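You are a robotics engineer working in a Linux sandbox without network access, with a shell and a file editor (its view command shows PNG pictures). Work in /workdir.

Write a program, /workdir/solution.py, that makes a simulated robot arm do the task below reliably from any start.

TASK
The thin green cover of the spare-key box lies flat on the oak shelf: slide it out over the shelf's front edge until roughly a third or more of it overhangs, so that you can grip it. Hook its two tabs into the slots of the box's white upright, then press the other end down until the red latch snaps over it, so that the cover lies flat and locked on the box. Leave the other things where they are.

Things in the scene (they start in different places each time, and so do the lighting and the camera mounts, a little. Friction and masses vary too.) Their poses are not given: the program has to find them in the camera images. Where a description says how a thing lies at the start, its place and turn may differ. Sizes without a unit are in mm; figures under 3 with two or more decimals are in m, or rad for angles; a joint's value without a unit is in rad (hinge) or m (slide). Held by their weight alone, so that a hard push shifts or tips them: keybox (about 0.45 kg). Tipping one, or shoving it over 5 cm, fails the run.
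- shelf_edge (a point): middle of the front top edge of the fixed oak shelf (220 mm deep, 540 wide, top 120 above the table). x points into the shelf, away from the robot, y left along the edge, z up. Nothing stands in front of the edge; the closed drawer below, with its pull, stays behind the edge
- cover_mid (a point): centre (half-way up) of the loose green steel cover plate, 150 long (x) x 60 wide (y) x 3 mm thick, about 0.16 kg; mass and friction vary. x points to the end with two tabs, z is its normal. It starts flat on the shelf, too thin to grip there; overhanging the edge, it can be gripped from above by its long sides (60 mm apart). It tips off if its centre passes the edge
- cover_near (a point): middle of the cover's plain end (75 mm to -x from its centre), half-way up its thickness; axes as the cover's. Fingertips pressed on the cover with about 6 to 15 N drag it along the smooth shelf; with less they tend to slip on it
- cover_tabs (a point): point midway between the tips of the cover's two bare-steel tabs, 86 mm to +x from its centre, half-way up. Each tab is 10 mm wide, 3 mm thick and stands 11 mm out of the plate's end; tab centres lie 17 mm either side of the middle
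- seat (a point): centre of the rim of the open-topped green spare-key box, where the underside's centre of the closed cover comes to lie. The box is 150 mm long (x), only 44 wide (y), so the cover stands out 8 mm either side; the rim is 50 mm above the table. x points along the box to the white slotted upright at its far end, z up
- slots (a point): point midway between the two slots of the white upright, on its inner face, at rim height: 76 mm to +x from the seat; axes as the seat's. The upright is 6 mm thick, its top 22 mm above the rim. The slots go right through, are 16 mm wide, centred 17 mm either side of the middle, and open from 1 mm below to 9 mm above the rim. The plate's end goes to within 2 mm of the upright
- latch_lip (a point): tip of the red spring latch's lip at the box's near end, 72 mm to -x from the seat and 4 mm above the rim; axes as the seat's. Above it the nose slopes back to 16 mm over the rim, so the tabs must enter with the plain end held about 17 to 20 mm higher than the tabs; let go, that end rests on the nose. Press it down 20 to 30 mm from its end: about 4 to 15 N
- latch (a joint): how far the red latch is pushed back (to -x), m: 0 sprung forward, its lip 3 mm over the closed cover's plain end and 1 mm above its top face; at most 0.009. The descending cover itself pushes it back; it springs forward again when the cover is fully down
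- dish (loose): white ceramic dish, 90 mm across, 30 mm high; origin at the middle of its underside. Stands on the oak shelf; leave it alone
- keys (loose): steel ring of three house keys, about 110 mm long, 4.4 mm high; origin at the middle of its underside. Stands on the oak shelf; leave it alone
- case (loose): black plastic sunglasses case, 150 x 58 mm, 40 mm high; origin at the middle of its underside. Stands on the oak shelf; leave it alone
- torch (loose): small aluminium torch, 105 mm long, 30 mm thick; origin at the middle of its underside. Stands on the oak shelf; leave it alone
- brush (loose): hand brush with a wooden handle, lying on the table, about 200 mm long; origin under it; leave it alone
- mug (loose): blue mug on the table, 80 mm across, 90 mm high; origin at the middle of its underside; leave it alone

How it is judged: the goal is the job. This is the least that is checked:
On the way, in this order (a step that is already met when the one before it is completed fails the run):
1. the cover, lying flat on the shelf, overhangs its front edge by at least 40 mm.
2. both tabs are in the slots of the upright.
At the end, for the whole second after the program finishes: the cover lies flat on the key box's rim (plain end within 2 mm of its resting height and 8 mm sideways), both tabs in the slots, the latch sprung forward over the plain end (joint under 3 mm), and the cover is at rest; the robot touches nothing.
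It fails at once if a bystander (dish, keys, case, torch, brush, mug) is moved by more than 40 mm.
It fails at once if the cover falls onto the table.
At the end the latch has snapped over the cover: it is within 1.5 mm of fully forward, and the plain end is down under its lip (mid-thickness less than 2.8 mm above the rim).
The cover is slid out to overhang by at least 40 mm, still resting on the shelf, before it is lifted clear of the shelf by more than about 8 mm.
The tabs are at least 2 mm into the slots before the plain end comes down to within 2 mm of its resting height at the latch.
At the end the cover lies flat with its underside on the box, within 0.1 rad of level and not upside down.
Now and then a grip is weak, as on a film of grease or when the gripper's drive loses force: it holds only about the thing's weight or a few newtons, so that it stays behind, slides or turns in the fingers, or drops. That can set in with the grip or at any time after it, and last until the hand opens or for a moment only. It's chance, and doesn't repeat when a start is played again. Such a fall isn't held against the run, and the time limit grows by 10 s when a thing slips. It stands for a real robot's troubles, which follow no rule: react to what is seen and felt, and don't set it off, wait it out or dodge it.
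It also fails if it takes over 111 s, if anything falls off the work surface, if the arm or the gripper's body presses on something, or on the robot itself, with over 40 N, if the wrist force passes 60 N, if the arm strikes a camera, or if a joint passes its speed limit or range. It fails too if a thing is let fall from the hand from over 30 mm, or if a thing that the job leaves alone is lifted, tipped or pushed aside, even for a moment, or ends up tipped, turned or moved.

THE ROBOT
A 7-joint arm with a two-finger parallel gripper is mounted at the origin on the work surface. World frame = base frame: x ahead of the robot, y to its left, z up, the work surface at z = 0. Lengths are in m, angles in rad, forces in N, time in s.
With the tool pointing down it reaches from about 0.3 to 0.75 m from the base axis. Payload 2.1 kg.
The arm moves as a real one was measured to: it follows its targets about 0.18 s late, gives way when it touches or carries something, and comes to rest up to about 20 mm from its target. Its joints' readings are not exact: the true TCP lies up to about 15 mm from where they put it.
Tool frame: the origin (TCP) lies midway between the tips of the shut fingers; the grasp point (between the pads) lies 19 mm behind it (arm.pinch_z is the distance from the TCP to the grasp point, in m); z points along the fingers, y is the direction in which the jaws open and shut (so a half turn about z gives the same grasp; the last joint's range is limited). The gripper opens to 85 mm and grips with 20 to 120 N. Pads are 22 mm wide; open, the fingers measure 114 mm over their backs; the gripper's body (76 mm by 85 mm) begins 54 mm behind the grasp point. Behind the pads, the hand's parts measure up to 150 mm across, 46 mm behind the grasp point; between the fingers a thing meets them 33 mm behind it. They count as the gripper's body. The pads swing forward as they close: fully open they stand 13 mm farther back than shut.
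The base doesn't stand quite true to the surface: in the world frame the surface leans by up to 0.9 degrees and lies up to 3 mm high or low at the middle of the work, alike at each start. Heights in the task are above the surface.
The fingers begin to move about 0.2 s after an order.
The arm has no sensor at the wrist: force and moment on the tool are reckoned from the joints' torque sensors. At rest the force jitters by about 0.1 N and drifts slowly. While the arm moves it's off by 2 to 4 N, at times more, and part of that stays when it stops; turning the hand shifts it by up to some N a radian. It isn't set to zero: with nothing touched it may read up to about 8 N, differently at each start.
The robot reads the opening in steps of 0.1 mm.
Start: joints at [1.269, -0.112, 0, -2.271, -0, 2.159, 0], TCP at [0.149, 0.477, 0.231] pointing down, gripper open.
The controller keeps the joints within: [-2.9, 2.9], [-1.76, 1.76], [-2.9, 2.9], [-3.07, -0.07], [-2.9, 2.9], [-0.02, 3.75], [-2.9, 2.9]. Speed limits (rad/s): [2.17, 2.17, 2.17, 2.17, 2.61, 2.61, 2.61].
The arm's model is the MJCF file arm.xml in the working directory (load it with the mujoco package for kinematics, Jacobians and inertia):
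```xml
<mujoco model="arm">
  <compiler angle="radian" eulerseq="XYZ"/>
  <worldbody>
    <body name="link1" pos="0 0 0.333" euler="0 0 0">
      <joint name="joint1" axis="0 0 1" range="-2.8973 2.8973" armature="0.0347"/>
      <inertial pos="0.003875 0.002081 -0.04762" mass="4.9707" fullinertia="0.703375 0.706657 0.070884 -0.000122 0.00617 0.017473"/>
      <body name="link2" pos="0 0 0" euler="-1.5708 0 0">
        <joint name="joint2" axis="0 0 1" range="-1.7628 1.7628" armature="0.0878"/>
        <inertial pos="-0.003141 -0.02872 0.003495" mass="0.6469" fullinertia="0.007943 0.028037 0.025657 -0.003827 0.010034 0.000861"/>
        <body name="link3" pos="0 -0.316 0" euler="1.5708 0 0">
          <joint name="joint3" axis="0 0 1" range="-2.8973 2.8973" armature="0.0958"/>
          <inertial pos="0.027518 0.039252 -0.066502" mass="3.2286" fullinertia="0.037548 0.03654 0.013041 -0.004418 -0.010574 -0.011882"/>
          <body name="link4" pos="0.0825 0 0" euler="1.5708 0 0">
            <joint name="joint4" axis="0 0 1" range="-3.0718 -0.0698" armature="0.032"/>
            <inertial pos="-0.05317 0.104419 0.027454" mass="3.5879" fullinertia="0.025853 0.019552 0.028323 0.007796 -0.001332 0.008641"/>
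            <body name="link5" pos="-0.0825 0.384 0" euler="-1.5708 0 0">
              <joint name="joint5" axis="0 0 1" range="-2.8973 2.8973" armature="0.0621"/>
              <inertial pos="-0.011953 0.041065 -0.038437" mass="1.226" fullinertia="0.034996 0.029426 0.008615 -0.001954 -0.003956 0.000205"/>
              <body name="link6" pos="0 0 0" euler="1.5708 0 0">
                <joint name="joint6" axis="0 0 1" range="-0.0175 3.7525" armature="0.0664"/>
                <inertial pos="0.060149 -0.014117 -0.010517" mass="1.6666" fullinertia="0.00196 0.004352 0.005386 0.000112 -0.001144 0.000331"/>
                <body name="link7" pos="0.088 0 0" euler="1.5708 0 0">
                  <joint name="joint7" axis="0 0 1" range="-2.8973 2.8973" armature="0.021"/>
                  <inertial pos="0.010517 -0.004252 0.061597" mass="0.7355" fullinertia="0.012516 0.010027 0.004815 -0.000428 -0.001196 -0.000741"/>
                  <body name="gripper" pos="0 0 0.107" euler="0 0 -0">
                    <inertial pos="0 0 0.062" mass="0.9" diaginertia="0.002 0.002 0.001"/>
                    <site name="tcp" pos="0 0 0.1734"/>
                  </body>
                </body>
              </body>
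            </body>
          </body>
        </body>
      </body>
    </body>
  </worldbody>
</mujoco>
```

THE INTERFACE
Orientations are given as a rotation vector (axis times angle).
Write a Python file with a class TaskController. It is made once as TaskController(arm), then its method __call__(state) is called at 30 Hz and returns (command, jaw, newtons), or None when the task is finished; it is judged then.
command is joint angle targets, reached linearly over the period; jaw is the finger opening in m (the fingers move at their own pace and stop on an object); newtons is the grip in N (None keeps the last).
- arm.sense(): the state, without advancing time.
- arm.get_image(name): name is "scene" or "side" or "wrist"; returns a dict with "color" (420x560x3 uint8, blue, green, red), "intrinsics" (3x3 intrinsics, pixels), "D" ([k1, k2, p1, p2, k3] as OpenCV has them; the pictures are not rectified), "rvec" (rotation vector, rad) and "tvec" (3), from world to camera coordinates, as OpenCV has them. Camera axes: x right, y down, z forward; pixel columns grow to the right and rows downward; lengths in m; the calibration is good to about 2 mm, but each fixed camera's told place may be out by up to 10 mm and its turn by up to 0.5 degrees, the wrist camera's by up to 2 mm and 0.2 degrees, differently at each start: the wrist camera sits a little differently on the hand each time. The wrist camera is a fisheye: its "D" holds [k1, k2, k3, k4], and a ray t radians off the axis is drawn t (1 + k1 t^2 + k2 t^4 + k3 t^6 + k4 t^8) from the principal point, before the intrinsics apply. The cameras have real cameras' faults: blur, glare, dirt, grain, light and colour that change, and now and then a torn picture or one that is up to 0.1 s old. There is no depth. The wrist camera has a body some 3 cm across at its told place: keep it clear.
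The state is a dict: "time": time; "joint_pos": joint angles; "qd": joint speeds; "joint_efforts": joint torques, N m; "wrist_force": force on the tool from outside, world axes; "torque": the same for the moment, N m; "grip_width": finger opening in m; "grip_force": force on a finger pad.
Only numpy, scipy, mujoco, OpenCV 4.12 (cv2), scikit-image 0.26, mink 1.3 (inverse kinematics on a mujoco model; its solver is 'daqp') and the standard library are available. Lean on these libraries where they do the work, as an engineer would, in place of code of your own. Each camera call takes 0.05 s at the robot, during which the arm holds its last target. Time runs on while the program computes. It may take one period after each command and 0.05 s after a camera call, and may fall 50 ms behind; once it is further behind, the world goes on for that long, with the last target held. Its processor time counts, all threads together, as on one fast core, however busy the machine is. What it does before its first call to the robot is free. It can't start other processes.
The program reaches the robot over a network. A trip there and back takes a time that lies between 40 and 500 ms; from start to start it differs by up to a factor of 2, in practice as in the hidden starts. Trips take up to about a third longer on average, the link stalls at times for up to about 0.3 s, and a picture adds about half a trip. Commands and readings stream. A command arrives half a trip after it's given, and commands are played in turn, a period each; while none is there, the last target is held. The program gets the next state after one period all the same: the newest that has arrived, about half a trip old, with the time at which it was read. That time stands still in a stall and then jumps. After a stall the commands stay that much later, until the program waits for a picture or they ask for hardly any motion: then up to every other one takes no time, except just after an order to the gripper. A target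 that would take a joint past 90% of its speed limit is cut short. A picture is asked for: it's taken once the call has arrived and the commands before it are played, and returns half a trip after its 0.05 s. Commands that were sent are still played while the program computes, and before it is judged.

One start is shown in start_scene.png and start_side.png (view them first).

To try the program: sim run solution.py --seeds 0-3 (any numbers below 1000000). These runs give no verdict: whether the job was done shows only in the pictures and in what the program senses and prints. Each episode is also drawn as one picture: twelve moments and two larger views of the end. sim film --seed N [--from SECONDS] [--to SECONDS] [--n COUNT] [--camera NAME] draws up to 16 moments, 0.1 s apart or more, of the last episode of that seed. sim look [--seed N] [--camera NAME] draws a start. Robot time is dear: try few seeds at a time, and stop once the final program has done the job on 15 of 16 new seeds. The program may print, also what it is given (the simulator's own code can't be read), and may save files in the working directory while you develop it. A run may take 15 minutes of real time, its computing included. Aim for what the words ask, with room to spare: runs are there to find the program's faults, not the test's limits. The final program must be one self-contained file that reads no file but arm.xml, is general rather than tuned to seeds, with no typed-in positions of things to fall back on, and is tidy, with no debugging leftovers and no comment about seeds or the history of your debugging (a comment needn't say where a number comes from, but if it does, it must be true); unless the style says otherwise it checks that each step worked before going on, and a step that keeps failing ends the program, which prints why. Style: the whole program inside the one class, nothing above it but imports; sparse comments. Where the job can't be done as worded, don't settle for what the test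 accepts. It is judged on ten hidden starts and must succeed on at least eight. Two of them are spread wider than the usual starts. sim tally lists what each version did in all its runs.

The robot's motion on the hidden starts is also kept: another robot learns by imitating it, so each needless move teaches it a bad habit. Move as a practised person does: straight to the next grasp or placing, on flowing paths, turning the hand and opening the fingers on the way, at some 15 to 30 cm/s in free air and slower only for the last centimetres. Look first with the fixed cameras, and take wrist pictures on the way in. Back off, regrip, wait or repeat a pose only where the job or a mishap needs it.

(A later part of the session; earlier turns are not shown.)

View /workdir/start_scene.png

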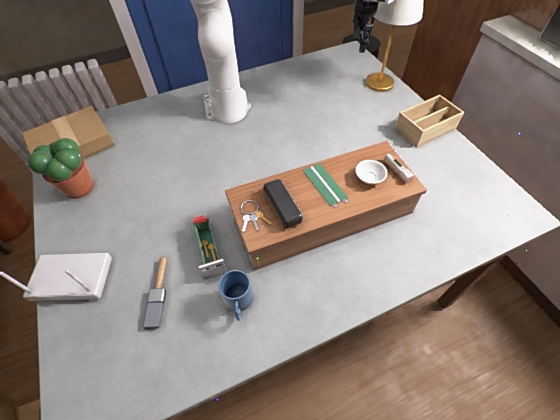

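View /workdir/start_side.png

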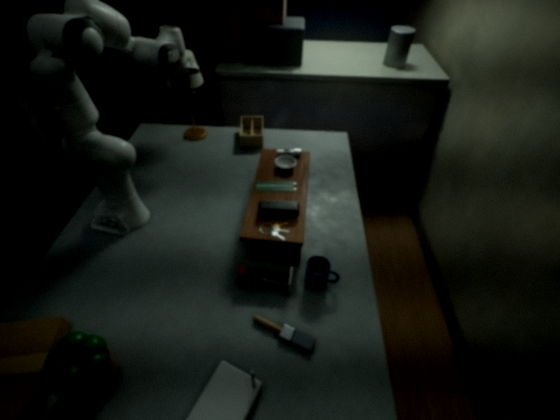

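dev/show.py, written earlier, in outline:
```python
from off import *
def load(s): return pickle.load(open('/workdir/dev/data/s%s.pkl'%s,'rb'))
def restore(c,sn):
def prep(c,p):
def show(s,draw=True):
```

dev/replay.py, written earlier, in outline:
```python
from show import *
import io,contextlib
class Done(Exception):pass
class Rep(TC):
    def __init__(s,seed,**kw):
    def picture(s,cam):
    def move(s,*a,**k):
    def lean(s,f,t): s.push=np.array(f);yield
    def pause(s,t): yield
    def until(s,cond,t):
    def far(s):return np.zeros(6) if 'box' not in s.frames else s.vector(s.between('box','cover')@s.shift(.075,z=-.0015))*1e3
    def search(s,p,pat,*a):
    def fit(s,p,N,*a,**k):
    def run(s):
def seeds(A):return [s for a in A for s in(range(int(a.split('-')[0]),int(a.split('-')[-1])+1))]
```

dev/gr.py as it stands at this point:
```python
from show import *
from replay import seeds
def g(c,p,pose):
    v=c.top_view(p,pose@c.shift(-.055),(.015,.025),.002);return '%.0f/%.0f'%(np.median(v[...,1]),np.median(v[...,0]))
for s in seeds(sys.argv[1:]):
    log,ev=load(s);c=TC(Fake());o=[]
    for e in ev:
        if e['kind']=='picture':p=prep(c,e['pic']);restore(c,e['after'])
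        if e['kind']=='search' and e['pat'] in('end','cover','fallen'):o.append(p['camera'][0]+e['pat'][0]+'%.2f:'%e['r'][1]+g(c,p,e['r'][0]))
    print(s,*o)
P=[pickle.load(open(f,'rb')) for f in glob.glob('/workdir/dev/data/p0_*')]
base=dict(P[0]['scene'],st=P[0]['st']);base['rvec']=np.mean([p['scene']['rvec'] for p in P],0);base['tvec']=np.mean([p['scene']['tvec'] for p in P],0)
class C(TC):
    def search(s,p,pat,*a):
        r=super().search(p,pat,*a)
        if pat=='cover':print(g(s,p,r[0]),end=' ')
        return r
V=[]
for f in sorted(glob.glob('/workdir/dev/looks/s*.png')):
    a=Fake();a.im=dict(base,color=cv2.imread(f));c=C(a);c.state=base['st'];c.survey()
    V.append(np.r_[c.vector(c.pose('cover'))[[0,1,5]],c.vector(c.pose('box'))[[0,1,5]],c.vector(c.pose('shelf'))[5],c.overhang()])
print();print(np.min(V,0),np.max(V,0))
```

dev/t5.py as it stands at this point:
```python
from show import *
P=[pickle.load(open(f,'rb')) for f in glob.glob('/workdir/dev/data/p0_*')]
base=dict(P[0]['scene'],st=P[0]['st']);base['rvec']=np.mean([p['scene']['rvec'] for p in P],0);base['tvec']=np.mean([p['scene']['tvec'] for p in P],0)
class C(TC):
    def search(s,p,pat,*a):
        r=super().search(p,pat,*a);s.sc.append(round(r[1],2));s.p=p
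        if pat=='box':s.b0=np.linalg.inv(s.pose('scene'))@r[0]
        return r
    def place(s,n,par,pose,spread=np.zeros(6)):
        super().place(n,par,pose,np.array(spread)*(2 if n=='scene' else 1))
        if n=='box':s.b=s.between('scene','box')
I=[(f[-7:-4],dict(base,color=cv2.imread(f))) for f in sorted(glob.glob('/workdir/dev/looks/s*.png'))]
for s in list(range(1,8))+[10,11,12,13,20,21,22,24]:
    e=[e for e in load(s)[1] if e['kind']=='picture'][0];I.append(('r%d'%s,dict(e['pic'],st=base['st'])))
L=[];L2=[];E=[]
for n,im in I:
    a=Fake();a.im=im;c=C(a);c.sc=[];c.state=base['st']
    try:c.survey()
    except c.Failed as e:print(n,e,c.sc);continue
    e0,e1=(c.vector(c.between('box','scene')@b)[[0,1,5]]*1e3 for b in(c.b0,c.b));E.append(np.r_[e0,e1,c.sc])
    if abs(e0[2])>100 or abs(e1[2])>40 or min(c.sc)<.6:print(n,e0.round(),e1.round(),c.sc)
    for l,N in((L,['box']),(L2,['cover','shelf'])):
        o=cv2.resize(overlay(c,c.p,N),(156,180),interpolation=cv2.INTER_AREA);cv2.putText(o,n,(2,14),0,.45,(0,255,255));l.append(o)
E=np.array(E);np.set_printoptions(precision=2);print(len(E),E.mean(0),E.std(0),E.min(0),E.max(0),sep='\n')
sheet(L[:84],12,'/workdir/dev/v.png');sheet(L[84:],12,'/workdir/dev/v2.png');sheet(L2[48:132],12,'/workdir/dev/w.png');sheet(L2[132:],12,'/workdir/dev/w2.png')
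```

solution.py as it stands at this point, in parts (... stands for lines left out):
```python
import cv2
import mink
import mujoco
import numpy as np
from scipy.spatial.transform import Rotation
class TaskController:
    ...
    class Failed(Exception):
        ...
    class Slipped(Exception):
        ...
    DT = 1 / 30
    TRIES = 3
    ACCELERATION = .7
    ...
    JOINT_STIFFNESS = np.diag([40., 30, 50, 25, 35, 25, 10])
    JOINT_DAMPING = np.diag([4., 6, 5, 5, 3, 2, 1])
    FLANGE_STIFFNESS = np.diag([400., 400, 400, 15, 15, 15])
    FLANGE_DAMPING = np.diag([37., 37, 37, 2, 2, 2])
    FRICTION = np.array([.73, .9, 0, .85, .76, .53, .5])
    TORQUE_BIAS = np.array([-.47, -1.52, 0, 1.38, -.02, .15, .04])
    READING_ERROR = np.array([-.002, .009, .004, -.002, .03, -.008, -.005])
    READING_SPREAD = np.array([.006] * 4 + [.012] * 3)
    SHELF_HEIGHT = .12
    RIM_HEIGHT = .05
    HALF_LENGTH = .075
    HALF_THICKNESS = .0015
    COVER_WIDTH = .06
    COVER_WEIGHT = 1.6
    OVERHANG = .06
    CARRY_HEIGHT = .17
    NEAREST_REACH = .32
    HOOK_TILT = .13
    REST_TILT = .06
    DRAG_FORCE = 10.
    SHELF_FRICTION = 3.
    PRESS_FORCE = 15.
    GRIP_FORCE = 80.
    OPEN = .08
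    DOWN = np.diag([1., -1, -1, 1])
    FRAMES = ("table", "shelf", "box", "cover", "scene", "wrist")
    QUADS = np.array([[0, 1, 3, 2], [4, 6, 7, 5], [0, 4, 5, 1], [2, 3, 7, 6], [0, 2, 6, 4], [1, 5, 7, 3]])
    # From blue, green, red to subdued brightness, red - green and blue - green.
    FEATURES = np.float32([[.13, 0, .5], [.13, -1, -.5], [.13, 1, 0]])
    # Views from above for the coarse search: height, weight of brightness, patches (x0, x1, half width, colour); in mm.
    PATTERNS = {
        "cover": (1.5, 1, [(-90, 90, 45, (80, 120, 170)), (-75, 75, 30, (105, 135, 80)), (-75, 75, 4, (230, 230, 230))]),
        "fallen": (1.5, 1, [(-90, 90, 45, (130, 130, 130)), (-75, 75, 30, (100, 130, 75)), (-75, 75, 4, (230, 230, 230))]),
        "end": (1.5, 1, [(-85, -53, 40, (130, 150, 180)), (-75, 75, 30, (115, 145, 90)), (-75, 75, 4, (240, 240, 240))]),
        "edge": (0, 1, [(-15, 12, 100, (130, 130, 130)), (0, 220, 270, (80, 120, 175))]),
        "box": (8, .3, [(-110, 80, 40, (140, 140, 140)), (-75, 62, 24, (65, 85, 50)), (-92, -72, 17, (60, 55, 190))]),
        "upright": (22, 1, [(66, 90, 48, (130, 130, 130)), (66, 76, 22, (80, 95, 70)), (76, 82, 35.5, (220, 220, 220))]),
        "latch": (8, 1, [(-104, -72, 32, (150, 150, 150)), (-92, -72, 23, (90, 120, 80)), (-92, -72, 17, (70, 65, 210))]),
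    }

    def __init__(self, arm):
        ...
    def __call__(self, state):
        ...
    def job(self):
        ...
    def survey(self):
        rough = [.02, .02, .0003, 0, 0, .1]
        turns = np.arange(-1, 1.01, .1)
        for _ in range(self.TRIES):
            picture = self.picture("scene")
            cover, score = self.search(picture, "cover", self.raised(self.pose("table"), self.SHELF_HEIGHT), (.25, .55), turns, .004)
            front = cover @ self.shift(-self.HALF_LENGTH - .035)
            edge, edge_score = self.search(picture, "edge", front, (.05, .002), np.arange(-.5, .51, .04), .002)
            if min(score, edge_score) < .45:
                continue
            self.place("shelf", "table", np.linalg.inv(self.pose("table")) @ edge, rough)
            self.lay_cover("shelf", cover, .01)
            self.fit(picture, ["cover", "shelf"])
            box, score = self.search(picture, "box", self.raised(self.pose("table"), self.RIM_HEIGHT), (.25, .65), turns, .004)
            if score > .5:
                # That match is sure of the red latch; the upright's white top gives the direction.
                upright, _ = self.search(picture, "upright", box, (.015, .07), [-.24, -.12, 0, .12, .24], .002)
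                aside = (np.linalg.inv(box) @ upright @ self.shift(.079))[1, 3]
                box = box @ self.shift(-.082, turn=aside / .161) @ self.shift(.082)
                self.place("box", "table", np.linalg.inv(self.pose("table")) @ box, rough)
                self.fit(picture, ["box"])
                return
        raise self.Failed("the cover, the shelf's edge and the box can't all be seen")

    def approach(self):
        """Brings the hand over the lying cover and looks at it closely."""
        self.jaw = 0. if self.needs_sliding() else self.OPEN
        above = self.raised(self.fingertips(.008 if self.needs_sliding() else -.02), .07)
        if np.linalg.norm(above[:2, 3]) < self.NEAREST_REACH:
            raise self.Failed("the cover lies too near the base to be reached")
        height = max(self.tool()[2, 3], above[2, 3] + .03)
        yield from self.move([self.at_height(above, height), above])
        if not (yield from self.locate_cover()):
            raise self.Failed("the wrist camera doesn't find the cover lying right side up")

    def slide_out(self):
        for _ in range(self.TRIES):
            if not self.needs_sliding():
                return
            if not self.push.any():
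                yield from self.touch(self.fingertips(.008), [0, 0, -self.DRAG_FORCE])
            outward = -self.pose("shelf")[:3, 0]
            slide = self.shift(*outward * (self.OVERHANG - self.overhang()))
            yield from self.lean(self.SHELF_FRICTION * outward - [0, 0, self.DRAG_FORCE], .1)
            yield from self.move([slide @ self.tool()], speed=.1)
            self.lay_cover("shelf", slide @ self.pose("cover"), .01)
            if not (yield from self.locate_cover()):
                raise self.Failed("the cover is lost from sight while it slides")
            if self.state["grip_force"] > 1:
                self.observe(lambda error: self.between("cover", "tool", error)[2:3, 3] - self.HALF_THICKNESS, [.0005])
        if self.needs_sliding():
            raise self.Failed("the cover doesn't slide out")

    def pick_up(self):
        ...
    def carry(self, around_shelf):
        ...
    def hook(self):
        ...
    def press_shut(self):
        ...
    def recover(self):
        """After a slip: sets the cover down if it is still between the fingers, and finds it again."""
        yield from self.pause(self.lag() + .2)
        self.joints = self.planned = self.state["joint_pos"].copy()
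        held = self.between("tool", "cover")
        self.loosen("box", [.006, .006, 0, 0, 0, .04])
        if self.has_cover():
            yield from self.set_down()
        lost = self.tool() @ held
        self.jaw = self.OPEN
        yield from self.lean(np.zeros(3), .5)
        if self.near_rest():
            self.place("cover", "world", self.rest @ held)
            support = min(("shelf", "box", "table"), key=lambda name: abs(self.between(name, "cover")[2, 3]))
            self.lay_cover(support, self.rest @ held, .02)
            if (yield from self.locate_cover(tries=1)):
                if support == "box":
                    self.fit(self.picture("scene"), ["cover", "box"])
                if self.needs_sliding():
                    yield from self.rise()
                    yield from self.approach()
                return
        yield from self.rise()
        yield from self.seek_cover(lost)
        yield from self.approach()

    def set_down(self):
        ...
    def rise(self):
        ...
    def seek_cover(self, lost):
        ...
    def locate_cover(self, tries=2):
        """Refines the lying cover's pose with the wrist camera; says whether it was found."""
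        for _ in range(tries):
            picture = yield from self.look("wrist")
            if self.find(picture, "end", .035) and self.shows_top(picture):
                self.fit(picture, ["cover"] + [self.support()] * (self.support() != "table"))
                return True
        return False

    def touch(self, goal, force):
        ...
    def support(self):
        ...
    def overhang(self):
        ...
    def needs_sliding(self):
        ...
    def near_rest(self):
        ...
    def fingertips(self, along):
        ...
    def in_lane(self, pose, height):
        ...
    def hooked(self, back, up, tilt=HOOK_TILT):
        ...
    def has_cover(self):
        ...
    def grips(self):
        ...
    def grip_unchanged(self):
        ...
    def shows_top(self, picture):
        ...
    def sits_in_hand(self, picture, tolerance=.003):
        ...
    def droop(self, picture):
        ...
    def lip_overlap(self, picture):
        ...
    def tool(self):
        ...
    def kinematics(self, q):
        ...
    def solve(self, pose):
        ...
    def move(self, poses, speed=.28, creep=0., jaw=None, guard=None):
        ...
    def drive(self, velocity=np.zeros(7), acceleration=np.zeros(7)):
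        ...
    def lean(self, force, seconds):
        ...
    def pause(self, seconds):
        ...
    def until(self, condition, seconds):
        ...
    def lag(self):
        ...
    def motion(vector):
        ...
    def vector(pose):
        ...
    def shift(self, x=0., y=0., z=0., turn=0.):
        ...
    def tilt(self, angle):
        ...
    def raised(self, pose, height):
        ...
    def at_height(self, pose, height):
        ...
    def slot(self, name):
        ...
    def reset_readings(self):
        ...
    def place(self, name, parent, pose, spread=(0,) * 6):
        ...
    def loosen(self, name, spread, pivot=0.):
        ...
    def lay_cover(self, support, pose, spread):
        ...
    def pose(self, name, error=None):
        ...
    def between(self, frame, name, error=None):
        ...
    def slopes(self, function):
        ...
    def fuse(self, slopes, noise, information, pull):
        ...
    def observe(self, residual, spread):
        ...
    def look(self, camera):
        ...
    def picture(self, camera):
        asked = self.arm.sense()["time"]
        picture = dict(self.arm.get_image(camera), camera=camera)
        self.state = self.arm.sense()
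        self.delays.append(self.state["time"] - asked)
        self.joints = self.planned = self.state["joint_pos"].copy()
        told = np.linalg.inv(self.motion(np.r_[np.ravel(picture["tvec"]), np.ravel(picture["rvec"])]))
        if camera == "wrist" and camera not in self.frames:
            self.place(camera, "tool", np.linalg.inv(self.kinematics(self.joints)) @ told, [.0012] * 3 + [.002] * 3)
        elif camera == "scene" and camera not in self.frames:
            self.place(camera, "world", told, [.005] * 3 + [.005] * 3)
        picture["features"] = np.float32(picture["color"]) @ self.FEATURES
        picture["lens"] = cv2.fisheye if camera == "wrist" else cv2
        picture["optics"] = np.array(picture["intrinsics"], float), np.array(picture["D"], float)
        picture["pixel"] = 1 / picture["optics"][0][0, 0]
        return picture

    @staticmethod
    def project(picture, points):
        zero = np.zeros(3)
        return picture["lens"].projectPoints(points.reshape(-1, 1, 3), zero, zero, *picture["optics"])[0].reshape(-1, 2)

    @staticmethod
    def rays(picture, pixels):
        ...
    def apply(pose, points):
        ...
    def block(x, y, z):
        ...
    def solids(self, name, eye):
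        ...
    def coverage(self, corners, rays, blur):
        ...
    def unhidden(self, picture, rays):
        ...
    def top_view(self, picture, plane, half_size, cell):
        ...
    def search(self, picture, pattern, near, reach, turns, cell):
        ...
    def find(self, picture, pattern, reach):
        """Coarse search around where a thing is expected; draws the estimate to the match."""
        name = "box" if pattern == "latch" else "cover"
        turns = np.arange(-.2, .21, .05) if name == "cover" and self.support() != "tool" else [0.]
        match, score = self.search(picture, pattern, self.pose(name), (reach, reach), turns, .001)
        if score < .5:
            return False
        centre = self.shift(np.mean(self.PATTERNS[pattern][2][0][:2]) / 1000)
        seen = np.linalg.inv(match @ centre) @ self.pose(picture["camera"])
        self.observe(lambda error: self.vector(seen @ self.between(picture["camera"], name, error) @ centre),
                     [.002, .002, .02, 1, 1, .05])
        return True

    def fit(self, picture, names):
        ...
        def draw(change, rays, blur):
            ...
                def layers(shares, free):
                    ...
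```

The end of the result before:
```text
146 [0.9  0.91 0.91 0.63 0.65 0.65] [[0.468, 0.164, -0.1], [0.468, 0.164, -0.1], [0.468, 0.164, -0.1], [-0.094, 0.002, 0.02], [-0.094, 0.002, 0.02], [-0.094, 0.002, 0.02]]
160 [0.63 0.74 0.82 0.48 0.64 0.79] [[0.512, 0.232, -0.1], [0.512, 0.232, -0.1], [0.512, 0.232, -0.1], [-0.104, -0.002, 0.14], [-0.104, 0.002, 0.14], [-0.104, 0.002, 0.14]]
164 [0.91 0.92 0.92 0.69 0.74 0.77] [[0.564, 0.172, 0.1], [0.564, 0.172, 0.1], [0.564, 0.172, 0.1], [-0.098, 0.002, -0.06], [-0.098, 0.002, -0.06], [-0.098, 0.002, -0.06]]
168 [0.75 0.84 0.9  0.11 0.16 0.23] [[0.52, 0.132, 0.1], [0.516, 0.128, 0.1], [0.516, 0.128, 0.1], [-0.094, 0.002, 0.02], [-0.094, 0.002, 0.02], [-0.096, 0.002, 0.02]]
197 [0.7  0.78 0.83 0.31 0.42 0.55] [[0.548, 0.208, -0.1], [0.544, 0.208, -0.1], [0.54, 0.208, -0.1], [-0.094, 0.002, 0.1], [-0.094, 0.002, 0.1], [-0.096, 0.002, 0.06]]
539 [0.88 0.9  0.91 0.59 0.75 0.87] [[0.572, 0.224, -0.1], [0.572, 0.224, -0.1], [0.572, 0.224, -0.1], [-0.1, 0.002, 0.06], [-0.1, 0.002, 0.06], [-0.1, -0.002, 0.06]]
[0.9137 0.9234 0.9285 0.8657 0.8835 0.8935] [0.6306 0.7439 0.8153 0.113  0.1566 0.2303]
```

```bash
cd /workdir/dev; export OMP_NUM_THREADS=1; cat > t7.py <<'E'
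from show import *
P=[pickle.load(open(f,'rb')) for f in glob.glob('/workdir/dev/data/p0_*')]
base=dict(P[0]['scene'],st=P[0]['st']);base['rvec']=np.mean([p['scene']['rvec'] for p in P],0);base['tvec']=np.mean([p['scene']['tvec'] for p in P],0)
L=[]
for n in(168,197,160,146):
    a=Fake();a.im=dict(base,color=cv2.imread('/workdir/dev/looks/s%d.png'%n));c=TC(a);c.state=base['st'];p=c.picture('scene')
    cv,s=c.search(p,'cover',c.raised(c.pose('table'),.12),(.25,.55),np.arange(-1,1.01,.1),.004)
    pl=cv@c.shift(-.1);f=c.top_view(p,pl,(.06,.2),.001);v=c.top_view(dict(p,features=np.float32(p['color'])),pl,(.06,.2),.001)
    L+=[v.clip(0,255).astype(np.uint8)]+[cv2.cvtColor((f[...,k]*3+128).clip(0,255).astype(np.uint8),cv2.COLOR_GRAY2BGR) for k in(1,2)]
    print(n,v[30,260],v[80,260],f[30,260],f[80,260])
sheet(L,3)
E
python t7.py
```

View /workdir/dev/v.png

```text
168 [236.6562 228.301  225.7126] [212.1466 208.6844 212.7991] [89.7871 -2.5885  4.1776] [82.3719  4.1147  1.7311]
197 [234.5069 235.3401 232.4792] [ 78.2685  96.9318 122.592 ] [91.3024 -2.861  -0.4166] [38.713  25.6601 -9.3317]
160 [177.8235 159.4542 154.7976] [239.6705 238.5461 246.1435] [63.9698 -4.6566  9.1846] [94.1668  7.5974  0.5622]
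146 [243.3063 240.1971 238.3814] [191.2676 234.7783 249.2025] [93.845  -1.8157  1.5546] [ 87.7823  14.4243 -21.7553]
```

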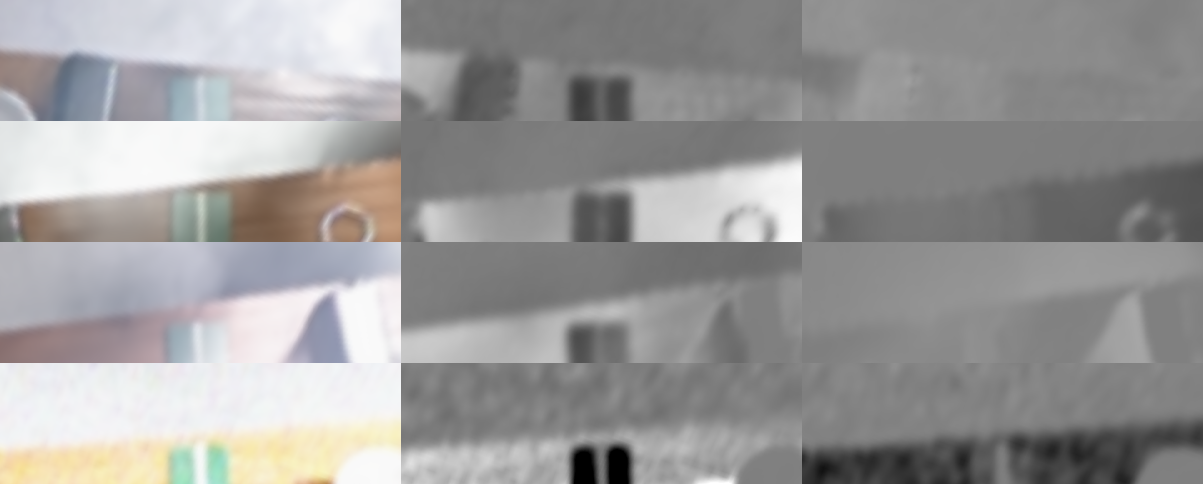

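```bash
cd /workdir/dev; export OMP_NUM_THREADS=1; cat > t6.py <<'E'
from show import *
P=[pickle.load(open(f,'rb')) for f in glob.glob('/workdir/dev/data/p0_*')]
base=dict(P[0]['scene'],st=P[0]['st']);base['rvec']=np.mean([p['scene']['rvec'] for p in P],0);base['tvec']=np.mean([p['scene']['tvec'] for p in P],0)
I=[(f[-7:-4],dict(base,color=cv2.imread(f))) for f in sorted(glob.glob('/workdir/dev/looks/s*.png'))]
R=[]
for n,im in I:
    a=Fake();a.im=im;c=TC(a);c.state=base['st'];p=c.picture('scene');o=[];pos=[]
    c.PATTERNS=dict(TC.PATTERNS,cover=(1.5,.4,TC.PATTERNS['cover'][2]))
    cv,s=c.search(p,'cover',c.raised(c.pose('table'),.12),(.25,.55),np.arange(-1,1.01,.1),.004)
    for w,x0,x1,h in((.3,-15,12,100),(.3,-12,6,100),(.1,-12,6,100),(.2,-10,8,80),(.2,-12,6,150),(0,-12,8,100)):
        c.PATTERNS=dict(TC.PATTERNS,edge=(0,w,[(x0,x1,h,(130,130,130)),(0,220,270,(80,120,175))]))
        e,s=c.search(p,'edge',cv@c.shift(-.11),(.05,.002),np.arange(-.5,.51,.04),.002);o.append(s);pos.append(c.vector(np.linalg.inv(cv)@e)[[0,5]])
    R.append(o);pos=np.array(pos)
    if min(o)<.7 or np.ptp(pos,axis=0)[0]>.005 or np.ptp(pos,axis=0)[1]>.05:print(n,np.round(o,2),pos.round(3).tolist())
print(np.mean(R,0),np.min(R,0))
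E
python t6.py
```

```text
146 [0.65 0.72 0.72 0.7  0.69 0.7 ] [[-0.094, 0.02], [-0.092, 0.06], [-0.092, 0.06], [-0.094, 0.06], [-0.094, 0.06], [-0.094, 0.06]]
163 [0.87 0.91 0.91 0.94 0.68 0.9 ] [[-0.1, -0.1], [-0.098, -0.14], [-0.098, -0.14], [-0.1, -0.14], [-0.102, -0.14], [-0.1, -0.14]]
166 [0.83 0.9  0.9  0.91 0.65 0.88] [[-0.1, -0.1], [-0.098, -0.14], [-0.098, -0.14], [-0.098, -0.14], [-0.1, -0.14], [-0.098, -0.14]]
168 [0.23 0.26 0.33 0.46 0.22 0.33] [[-0.096, 0.02], [-0.094, 0.06], [-0.094, 0.06], [-0.094, -0.02], [-0.06, 0.3], [-0.094, 0.02]]
197 [0.55 0.62 0.71 0.63 0.67 0.68] [[-0.096, 0.06], [-0.094, 0.1], [-0.094, 0.1], [-0.094, 0.1], [-0.094, 0.1], [-0.094, 0.1]]
507 [0.78 0.76 0.77 0.88 0.7  0.78] [[-0.108, -0.14], [-0.108, -0.18], [-0.108, -0.18], [-0.106, -0.14], [-0.108, -0.14], [-0.108, -0.14]]
534 [0.77 0.84 0.85 0.83 0.68 0.81] [[-0.094, -0.06], [-0.092, -0.1], [-0.092, -0.1], [-0.092, -0.1], [-0.094, -0.1], [-0.092, -0.06]]
546 [0.9  0.91 0.92 0.95 0.69 0.91] [[-0.108, 0.1], [-0.108, 0.1], [-0.108, 0.1], [-0.106, 0.1], [-0.108, 0.1], [-0.108, 0.1]]
[0.8935 0.9098 0.914  0.9127 0.8848 0.9106] [0.2303 0.2568 0.3345 0.462  0.2245 0.334 ]
```

```bash
cd /workdir; export OMP_NUM_THREADS=1; python - <<'E'
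s=open('solution.py').read()
def rep(a,b):
    global s
    assert s.count(a)==1,a
    s=s.replace(a,b)
rep('"cover": (1.5, 1,','"cover": (1.5, .4,')
rep('"edge": (0, 1, [(-15, 12, 100,','"edge": (0, .1, [(-10, 8, 80,')
rep("if min(score, edge_score) < .45:","if score < .5 or edge_score < .3:")
open('solution.py','w').write(s)
E
cd dev; sed -i 's/min(c.sc)<.6/min(c.sc[:3])<.7/; s/abs(e0\[2\])>100 or abs(e1\[2\])>40/abs(e1[2])>70/' t5.py; python t5.py
```

View /workdir/dev/w.png

```text
168 [ 5.  0. -0.] [  5.  -1. -13.] [0.88, 0.54, 0.82, 0.7]
189 [  2.  10. 108.] [ 2.  9. 95.] [0.91, 0.92, 0.85, 0.59]
197 [-8.  5. 87.] [-8.  0. 37.] [0.82, 0.67, 0.78, 0.7]
506 [ -1.   6. 102.] [-1.  4. 78.] [0.95, 0.94, 0.84, 0.67]
517 [-2.  0.  4.] [-2.  0.  4.] [0.92, 0.94, 0.69, 0.7]
163
[-0.87  2.25 29.44 -0.68  0.79 11.54  0.93  0.92  0.82  0.69]
[ 3.16  5.05 66.09  3.17  1.45 19.86  0.03  0.05  0.03  0.06]
[ -10.38   -8.58 -113.22  -10.38   -3.29  -51.11    0.79    0.54    0.69    0.54]
[  6.13  23.73 273.04   8.05   9.07  95.4    0.96   0.96   0.87   0.79]
```

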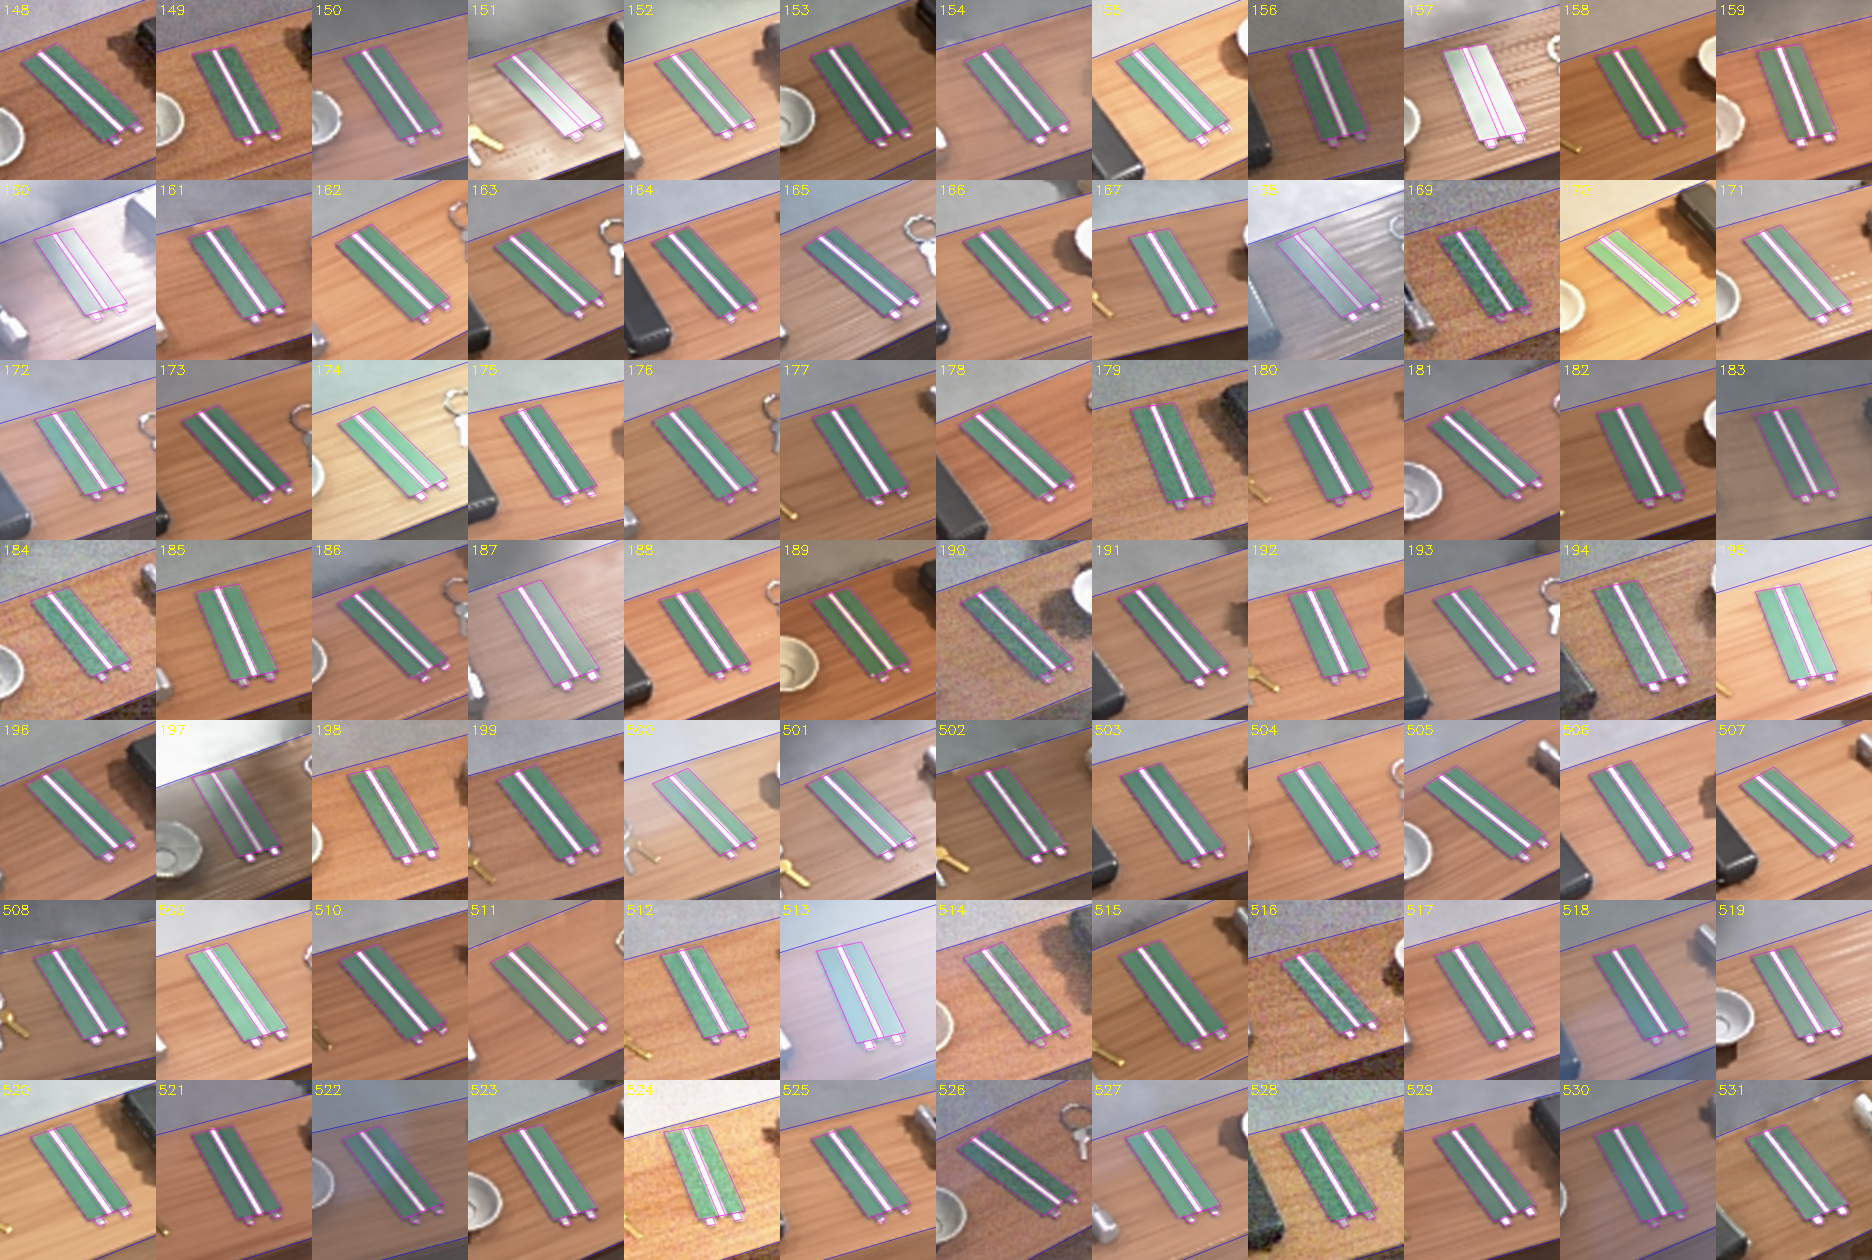

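```bash
cd /workdir; export OMP_NUM_THREADS=1; python - <<'E'
s=open('solution.py').read()
def rep(a,b):
    global s
    assert s.count(a)==1,a
    s=s.replace(a,b)
rep("    def approach(self):","    def approach(self, fallen=False):")
rep("""        if not (yield from self.locate_cover()):
            raise self.Failed("the wrist camera doesn't find the cover lying right side up")
""","""        picture = yield from self.locate_cover()
        if not picture or fallen and not self.shows_top(picture):
            raise self.Failed("the wrist camera doesn't find the cover lying right side up")
""")
rep("""        yield from self.seek_cover(lost)
        yield from self.approach()
""","""        yield from self.seek_cover(lost)
        yield from self.approach(fallen=True)
""")
rep(" and self.shows_top(picture):\n                self.fit",":\n                self.fit")
rep("""wrist camera; says whether it was found.\"\"\"""","""wrist camera; returns the picture if it was found.\"\"\"""")
rep("""                return True
        return False

    def touch""","""                return picture
        return None

    def touch""")
open('solution.py','w').write(s)
E
cd dev; cat > gr.py <<'E'
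from show import *
from replay import seeds
for s in seeds(sys.argv[1:]):
    log,ev=load(s);c=TC(Fake());o=[]
    for e in ev:
        if e['kind']=='picture':p=prep(c,e['pic']);k=e['after']['k'];where=log[k-1]['where'] if k else ''
        if e['kind']=='fit' and 'approach' in where:restore(c,e['after']);o.append(bool(c.shows_top(p)))
    print(s,*o,end='; ')
E
python gr.py 105 119 120 128 130 135 143 146 2-7 10-13 20-22 24; cd ..; sed -n 1,210p solution.py
```

```text
105 True; 119 True; 120 True; 128 True; 130 True; 135 True; 143 True; 146 True; 2 True; 3 True True; 4 True; 5 True; 6 True; 7 True; 10 True; 11 True; 12 True; 13 True; 20 True; 21 True; 22 True; 24 True; import cv2
import mink
import mujoco
import numpy as np
from scipy.spatial.transform import Rotation


class TaskController:
    """Slides the cover off the shelf, hooks it into the key box and presses it shut.

    One Kalman filter holds the poses of the things together with the errors of the
    cameras and joint readings; pictures and touches refine it as the job goes on.
    """

    class Failed(Exception):
        pass

    class Slipped(Exception):
        pass

    DT = 1 / 30
    TRIES = 3
    ACCELERATION = .7

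    # The arm's servo: joint springs plus a Cartesian spring at the flange, with dry friction.
    JOINT_STIFFNESS = np.diag([40., 30, 50, 25, 35, 25, 10])
    JOINT_DAMPING = np.diag([4., 6, 5, 5, 3, 2, 1])
    FLANGE_STIFFNESS = np.diag([400., 400, 400, 15, 15, 15])
    FLANGE_DAMPING = np.diag([37., 37, 37, 2, 2, 2])
    FRICTION = np.array([.73, .9, 0, .85, .76, .53, .5])
    TORQUE_BIAS = np.array([-.47, -1.52, 0, 1.38, -.02, .15, .04])

    READING_ERROR = np.array([-.002, .009, .004, -.002, .03, -.008, -.005])
    READING_SPREAD = np.array([.006] * 4 + [.012] * 3)

    SHELF_HEIGHT = .12
    RIM_HEIGHT = .05
    HALF_LENGTH = .075
    HALF_THICKNESS = .0015
    COVER_WIDTH = .06
    COVER_WEIGHT = 1.6
    OVERHANG = .06
    CARRY_HEIGHT = .17
    NEAREST_REACH = .32
    HOOK_TILT = .13
    REST_TILT = .06
    DRAG_FORCE = 10.
    SHELF_FRICTION = 3.
    PRESS_FORCE = 15.
    GRIP_FORCE = 80.
    OPEN = .08

    DOWN = np.diag([1., -1, -1, 1])
    FRAMES = ("table", "shelf", "box", "cover", "scene", "wrist")
    QUADS = np.array([[0, 1, 3, 2], [4, 6, 7, 5], [0, 4, 5, 1], [2, 3, 7, 6], [0, 2, 6, 4], [1, 5, 7, 3]])
    # From blue, green, red to subdued brightness, red - green and blue - green.
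    FEATURES = np.float32([[.13, 0, .5], [.13, -1, -.5], [.13, 1, 0]])
    # Views from above for the coarse search: height, weight of brightness, patches (x0, x1, half width, colour); in mm.
    PATTERNS = {
        "cover": (1.5, .4, [(-90, 90, 45, (80, 120, 170)), (-75, 75, 30, (105, 135, 80)), (-75, 75, 4, (230, 230, 230))]),
        "fallen": (1.5, 1, [(-90, 90, 45, (130, 130, 130)), (-75, 75, 30, (100, 130, 75)), (-75, 75, 4, (230, 230, 230))]),
        "end": (1.5, 1, [(-85, -53, 40, (130, 150, 180)), (-75, 75, 30, (115, 145, 90)), (-75, 75, 4, (240, 240, 240))]),
        "edge": (0, .1, [(-10, 8, 80, (130, 130, 130)), (0, 220, 270, (80, 120, 175))]),
        "box": (8, .3, [(-110, 80, 40, (140, 140, 140)), (-75, 62, 24, (65, 85, 50)), (-92, -72, 17, (60, 55, 190))]),
        "upright": (22, 1, [(66, 90, 48, (130, 130, 130)), (66, 76, 22, (80, 95, 70)), (76, 82, 35.5, (220, 220, 220))]),
        "latch": (8, 1, [(-104, -72, 32, (150, 150, 150)), (-92, -72, 23, (90, 120, 80)), (-92, -72, 17, (70, 65, 210))]),
    }

    def __init__(self, arm):
        self.arm = arm
        self.model = mujoco.MjModel.from_xml_path("arm.xml")
        self.data = mujoco.MjData(self.model)
        self.ik = mink.Configuration(self.model)
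        self.reach = mink.FrameTask("tcp", "site", 1., 1.)
        self.elbow = mink.PostureTask(self.model, cost=[0, 0, .3, 0, 0, 0, 0])

        self.frames = {}
        self.error = np.zeros(6 * len(self.FRAMES) + 7)
        self.cov = np.diag(self.error)
        self.reset_readings()
        self.place("table", "world", self.shift(.5), [0, 0, .002, .008, .008, 0])

        self.jaw = .085
        self.push = np.zeros(3)
        self.sliding = np.zeros(7)
        self.delays = []
        self.state = self.planned = self.command = self.joints = None
        self.rest = self.overhanging = self.held_width = None
        self.steps = self.job()

    def __call__(self, state):
        self.state = state
        try:
            return next(self.steps), self.jaw, self.GRIP_FORCE
        except StopIteration:
            return None
        except self.Failed as reason:
            print(f"Stopped: {reason}")
            return None

    # ---- the job ----

    def job(self):
        self.planned = self.command = self.joints = self.state["joint_pos"].copy()
        self.survey()
        yield from self.approach()
        for _ in range(self.TRIES + 1):
            try:
                support = self.support()
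                if support == "shelf":
                    yield from self.slide_out()
                yield from self.pick_up()
                if support != "box":
                    yield from self.carry(around_shelf=support == "shelf")
                yield from self.hook()
                break
            except self.Slipped as mishap:
                print(f"Gripping again: {mishap}")
                yield from self.recover()
        else:
            raise self.Failed("the cover keeps slipping")
        yield from self.press_shut()
        print("The cover is latched on the box.")

    def survey(self):
        rough = [.02, .02, .0003, 0, 0, .1]
        turns = np.arange(-1, 1.01, .1)
        for _ in range(self.TRIES):
            picture = self.picture("scene")
            cover, score = self.search(picture, "cover", self.raised(self.pose("table"), self.SHELF_HEIGHT), (.25, .55), turns, .004)
            front = cover @ self.shift(-self.HALF_LENGTH - .035)
            edge, edge_score = self.search(picture, "edge", front, (.05, .002), np.arange(-.5, .51, .04), .002)
            if score < .5 or edge_score < .3:
                continue
            self.place("shelf", "table", np.linalg.inv(self.pose("table")) @ edge, rough)
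            self.lay_cover("shelf", cover, .01)
            self.fit(picture, ["cover", "shelf"])
            box, score = self.search(picture, "box", self.raised(self.pose("table"), self.RIM_HEIGHT), (.25, .65), turns, .004)
            if score > .5:
                # That match is sure of the red latch; the upright's white top gives the direction.
                upright, _ = self.search(picture, "upright", box, (.015, .07), [-.24, -.12, 0, .12, .24], .002)
                aside = (np.linalg.inv(box) @ upright @ self.shift(.079))[1, 3]
                box = box @ self.shift(-.082, turn=aside / .161) @ self.shift(.082)
                self.place("box", "table", np.linalg.inv(self.pose("table")) @ box, rough)
                self.fit(picture, ["box"])
                return
        raise self.Failed("the cover, the shelf's edge and the box can't all be seen")

    def approach(self, fallen=False):
        """Brings the hand over the lying cover and looks at it closely."""
        self.jaw = 0. if self.needs_sliding() else self.OPEN
        above = self.raised(self.fingertips(.008 if self.needs_sliding() else -.02), .07)
        if np.linalg.norm(above[:2, 3]) < self.NEAREST_REACH:
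            raise self.Failed("the cover lies too near the base to be reached")
        height = max(self.tool()[2, 3], above[2, 3] + .03)
        yield from self.move([self.at_height(above, height), above])
        picture = yield from self.locate_cover()
        if not picture or fallen and not self.shows_top(picture):
            raise self.Failed("the wrist camera doesn't find the cover lying right side up")

    def slide_out(self):
        for _ in range(self.TRIES):
            if not self.needs_sliding():
                return
            if not self.push.any():
                yield from self.touch(self.fingertips(.008), [0, 0, -self.DRAG_FORCE])
            outward = -self.pose("shelf")[:3, 0]
            slide = self.shift(*outward * (self.OVERHANG - self.overhang()))
            yield from self.lean(self.SHELF_FRICTION * outward - [0, 0, self.DRAG_FORCE], .1)
            yield from self.move([slide @ self.tool()], speed=.1)
            self.lay_cover("shelf", slide @ self.pose("cover"), .01)
            if not (yield from self.locate_cover()):
                raise self.Failed("the cover is lost from sight while it slides")
            if self.state["grip_force"] > 1:
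                self.observe(lambda error: self.between("cover", "tool", error)[2:3, 3] - self.HALF_THICKNESS, [.0005])
        if self.needs_sliding():
            raise self.Failed("the cover doesn't slide out")

    def pick_up(self):
        support = self.support()
        along, depth = -.035, self.arm.pinch_z
        if support == "shelf":
            self.overhanging = self.pose("cover")
            along = self.overhang() - self.HALF_LENGTH - .018 - .055 * abs(self.between("shelf", "cover")[1, 0])
        elif support == "table":
            depth = .009
        grasp = self.pose("cover") @ self.shift(along, z=-depth) @ self.DOWN
        path = [grasp]
        if self.between("cover", "tool")[2, 3] > -.005:
            over = self.at_height(grasp, self.pose("cover")[2, 3] + .028)
            path = [self.raised(self.tool(), .03)] * (self.jaw < self.OPEN) + [over, over, grasp]
        self.jaw = self.OPEN
        yield from self.lean(np.zeros(3), .2 * self.push.any())
        yield from self.move(path, speed=.15, jaw=0.)
        yield from self.until(self.grips, .8)
        self.joints = self.state["joint_pos"]
        held = self.between("tool", "cover")
        self.rest = self.tool()
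        if not self.grips():
            raise self.Slipped("the fingers don't hold the cover firmly")
        self.place("cover", "tool", self.shift(y=-(held @ self.shift(along))[1, 3]) @ held)
        self.loosen("cover", [.0015, .0003, .0015, .012, .012, .04], along)
        if support != "shelf":
            self.loosen("cover", [.002, 0, .001, .01, .04, 0], along)
        self.push = np.r_[0, 0, self.COVER_WEIGHT]
        lift = {"shelf": .035, "box": .02, "table": self.CARRY_HEIGHT}[support]
        yield from self.move([self.raised(self.tool(), lift)], guard=self.grips)
        picture = yield from self.look("wrist")
        if not self.sits_in_hand(picture, .007 if support == "table" else .003):
            raise self.Slipped("the cover hasn't come up with the hand")
```

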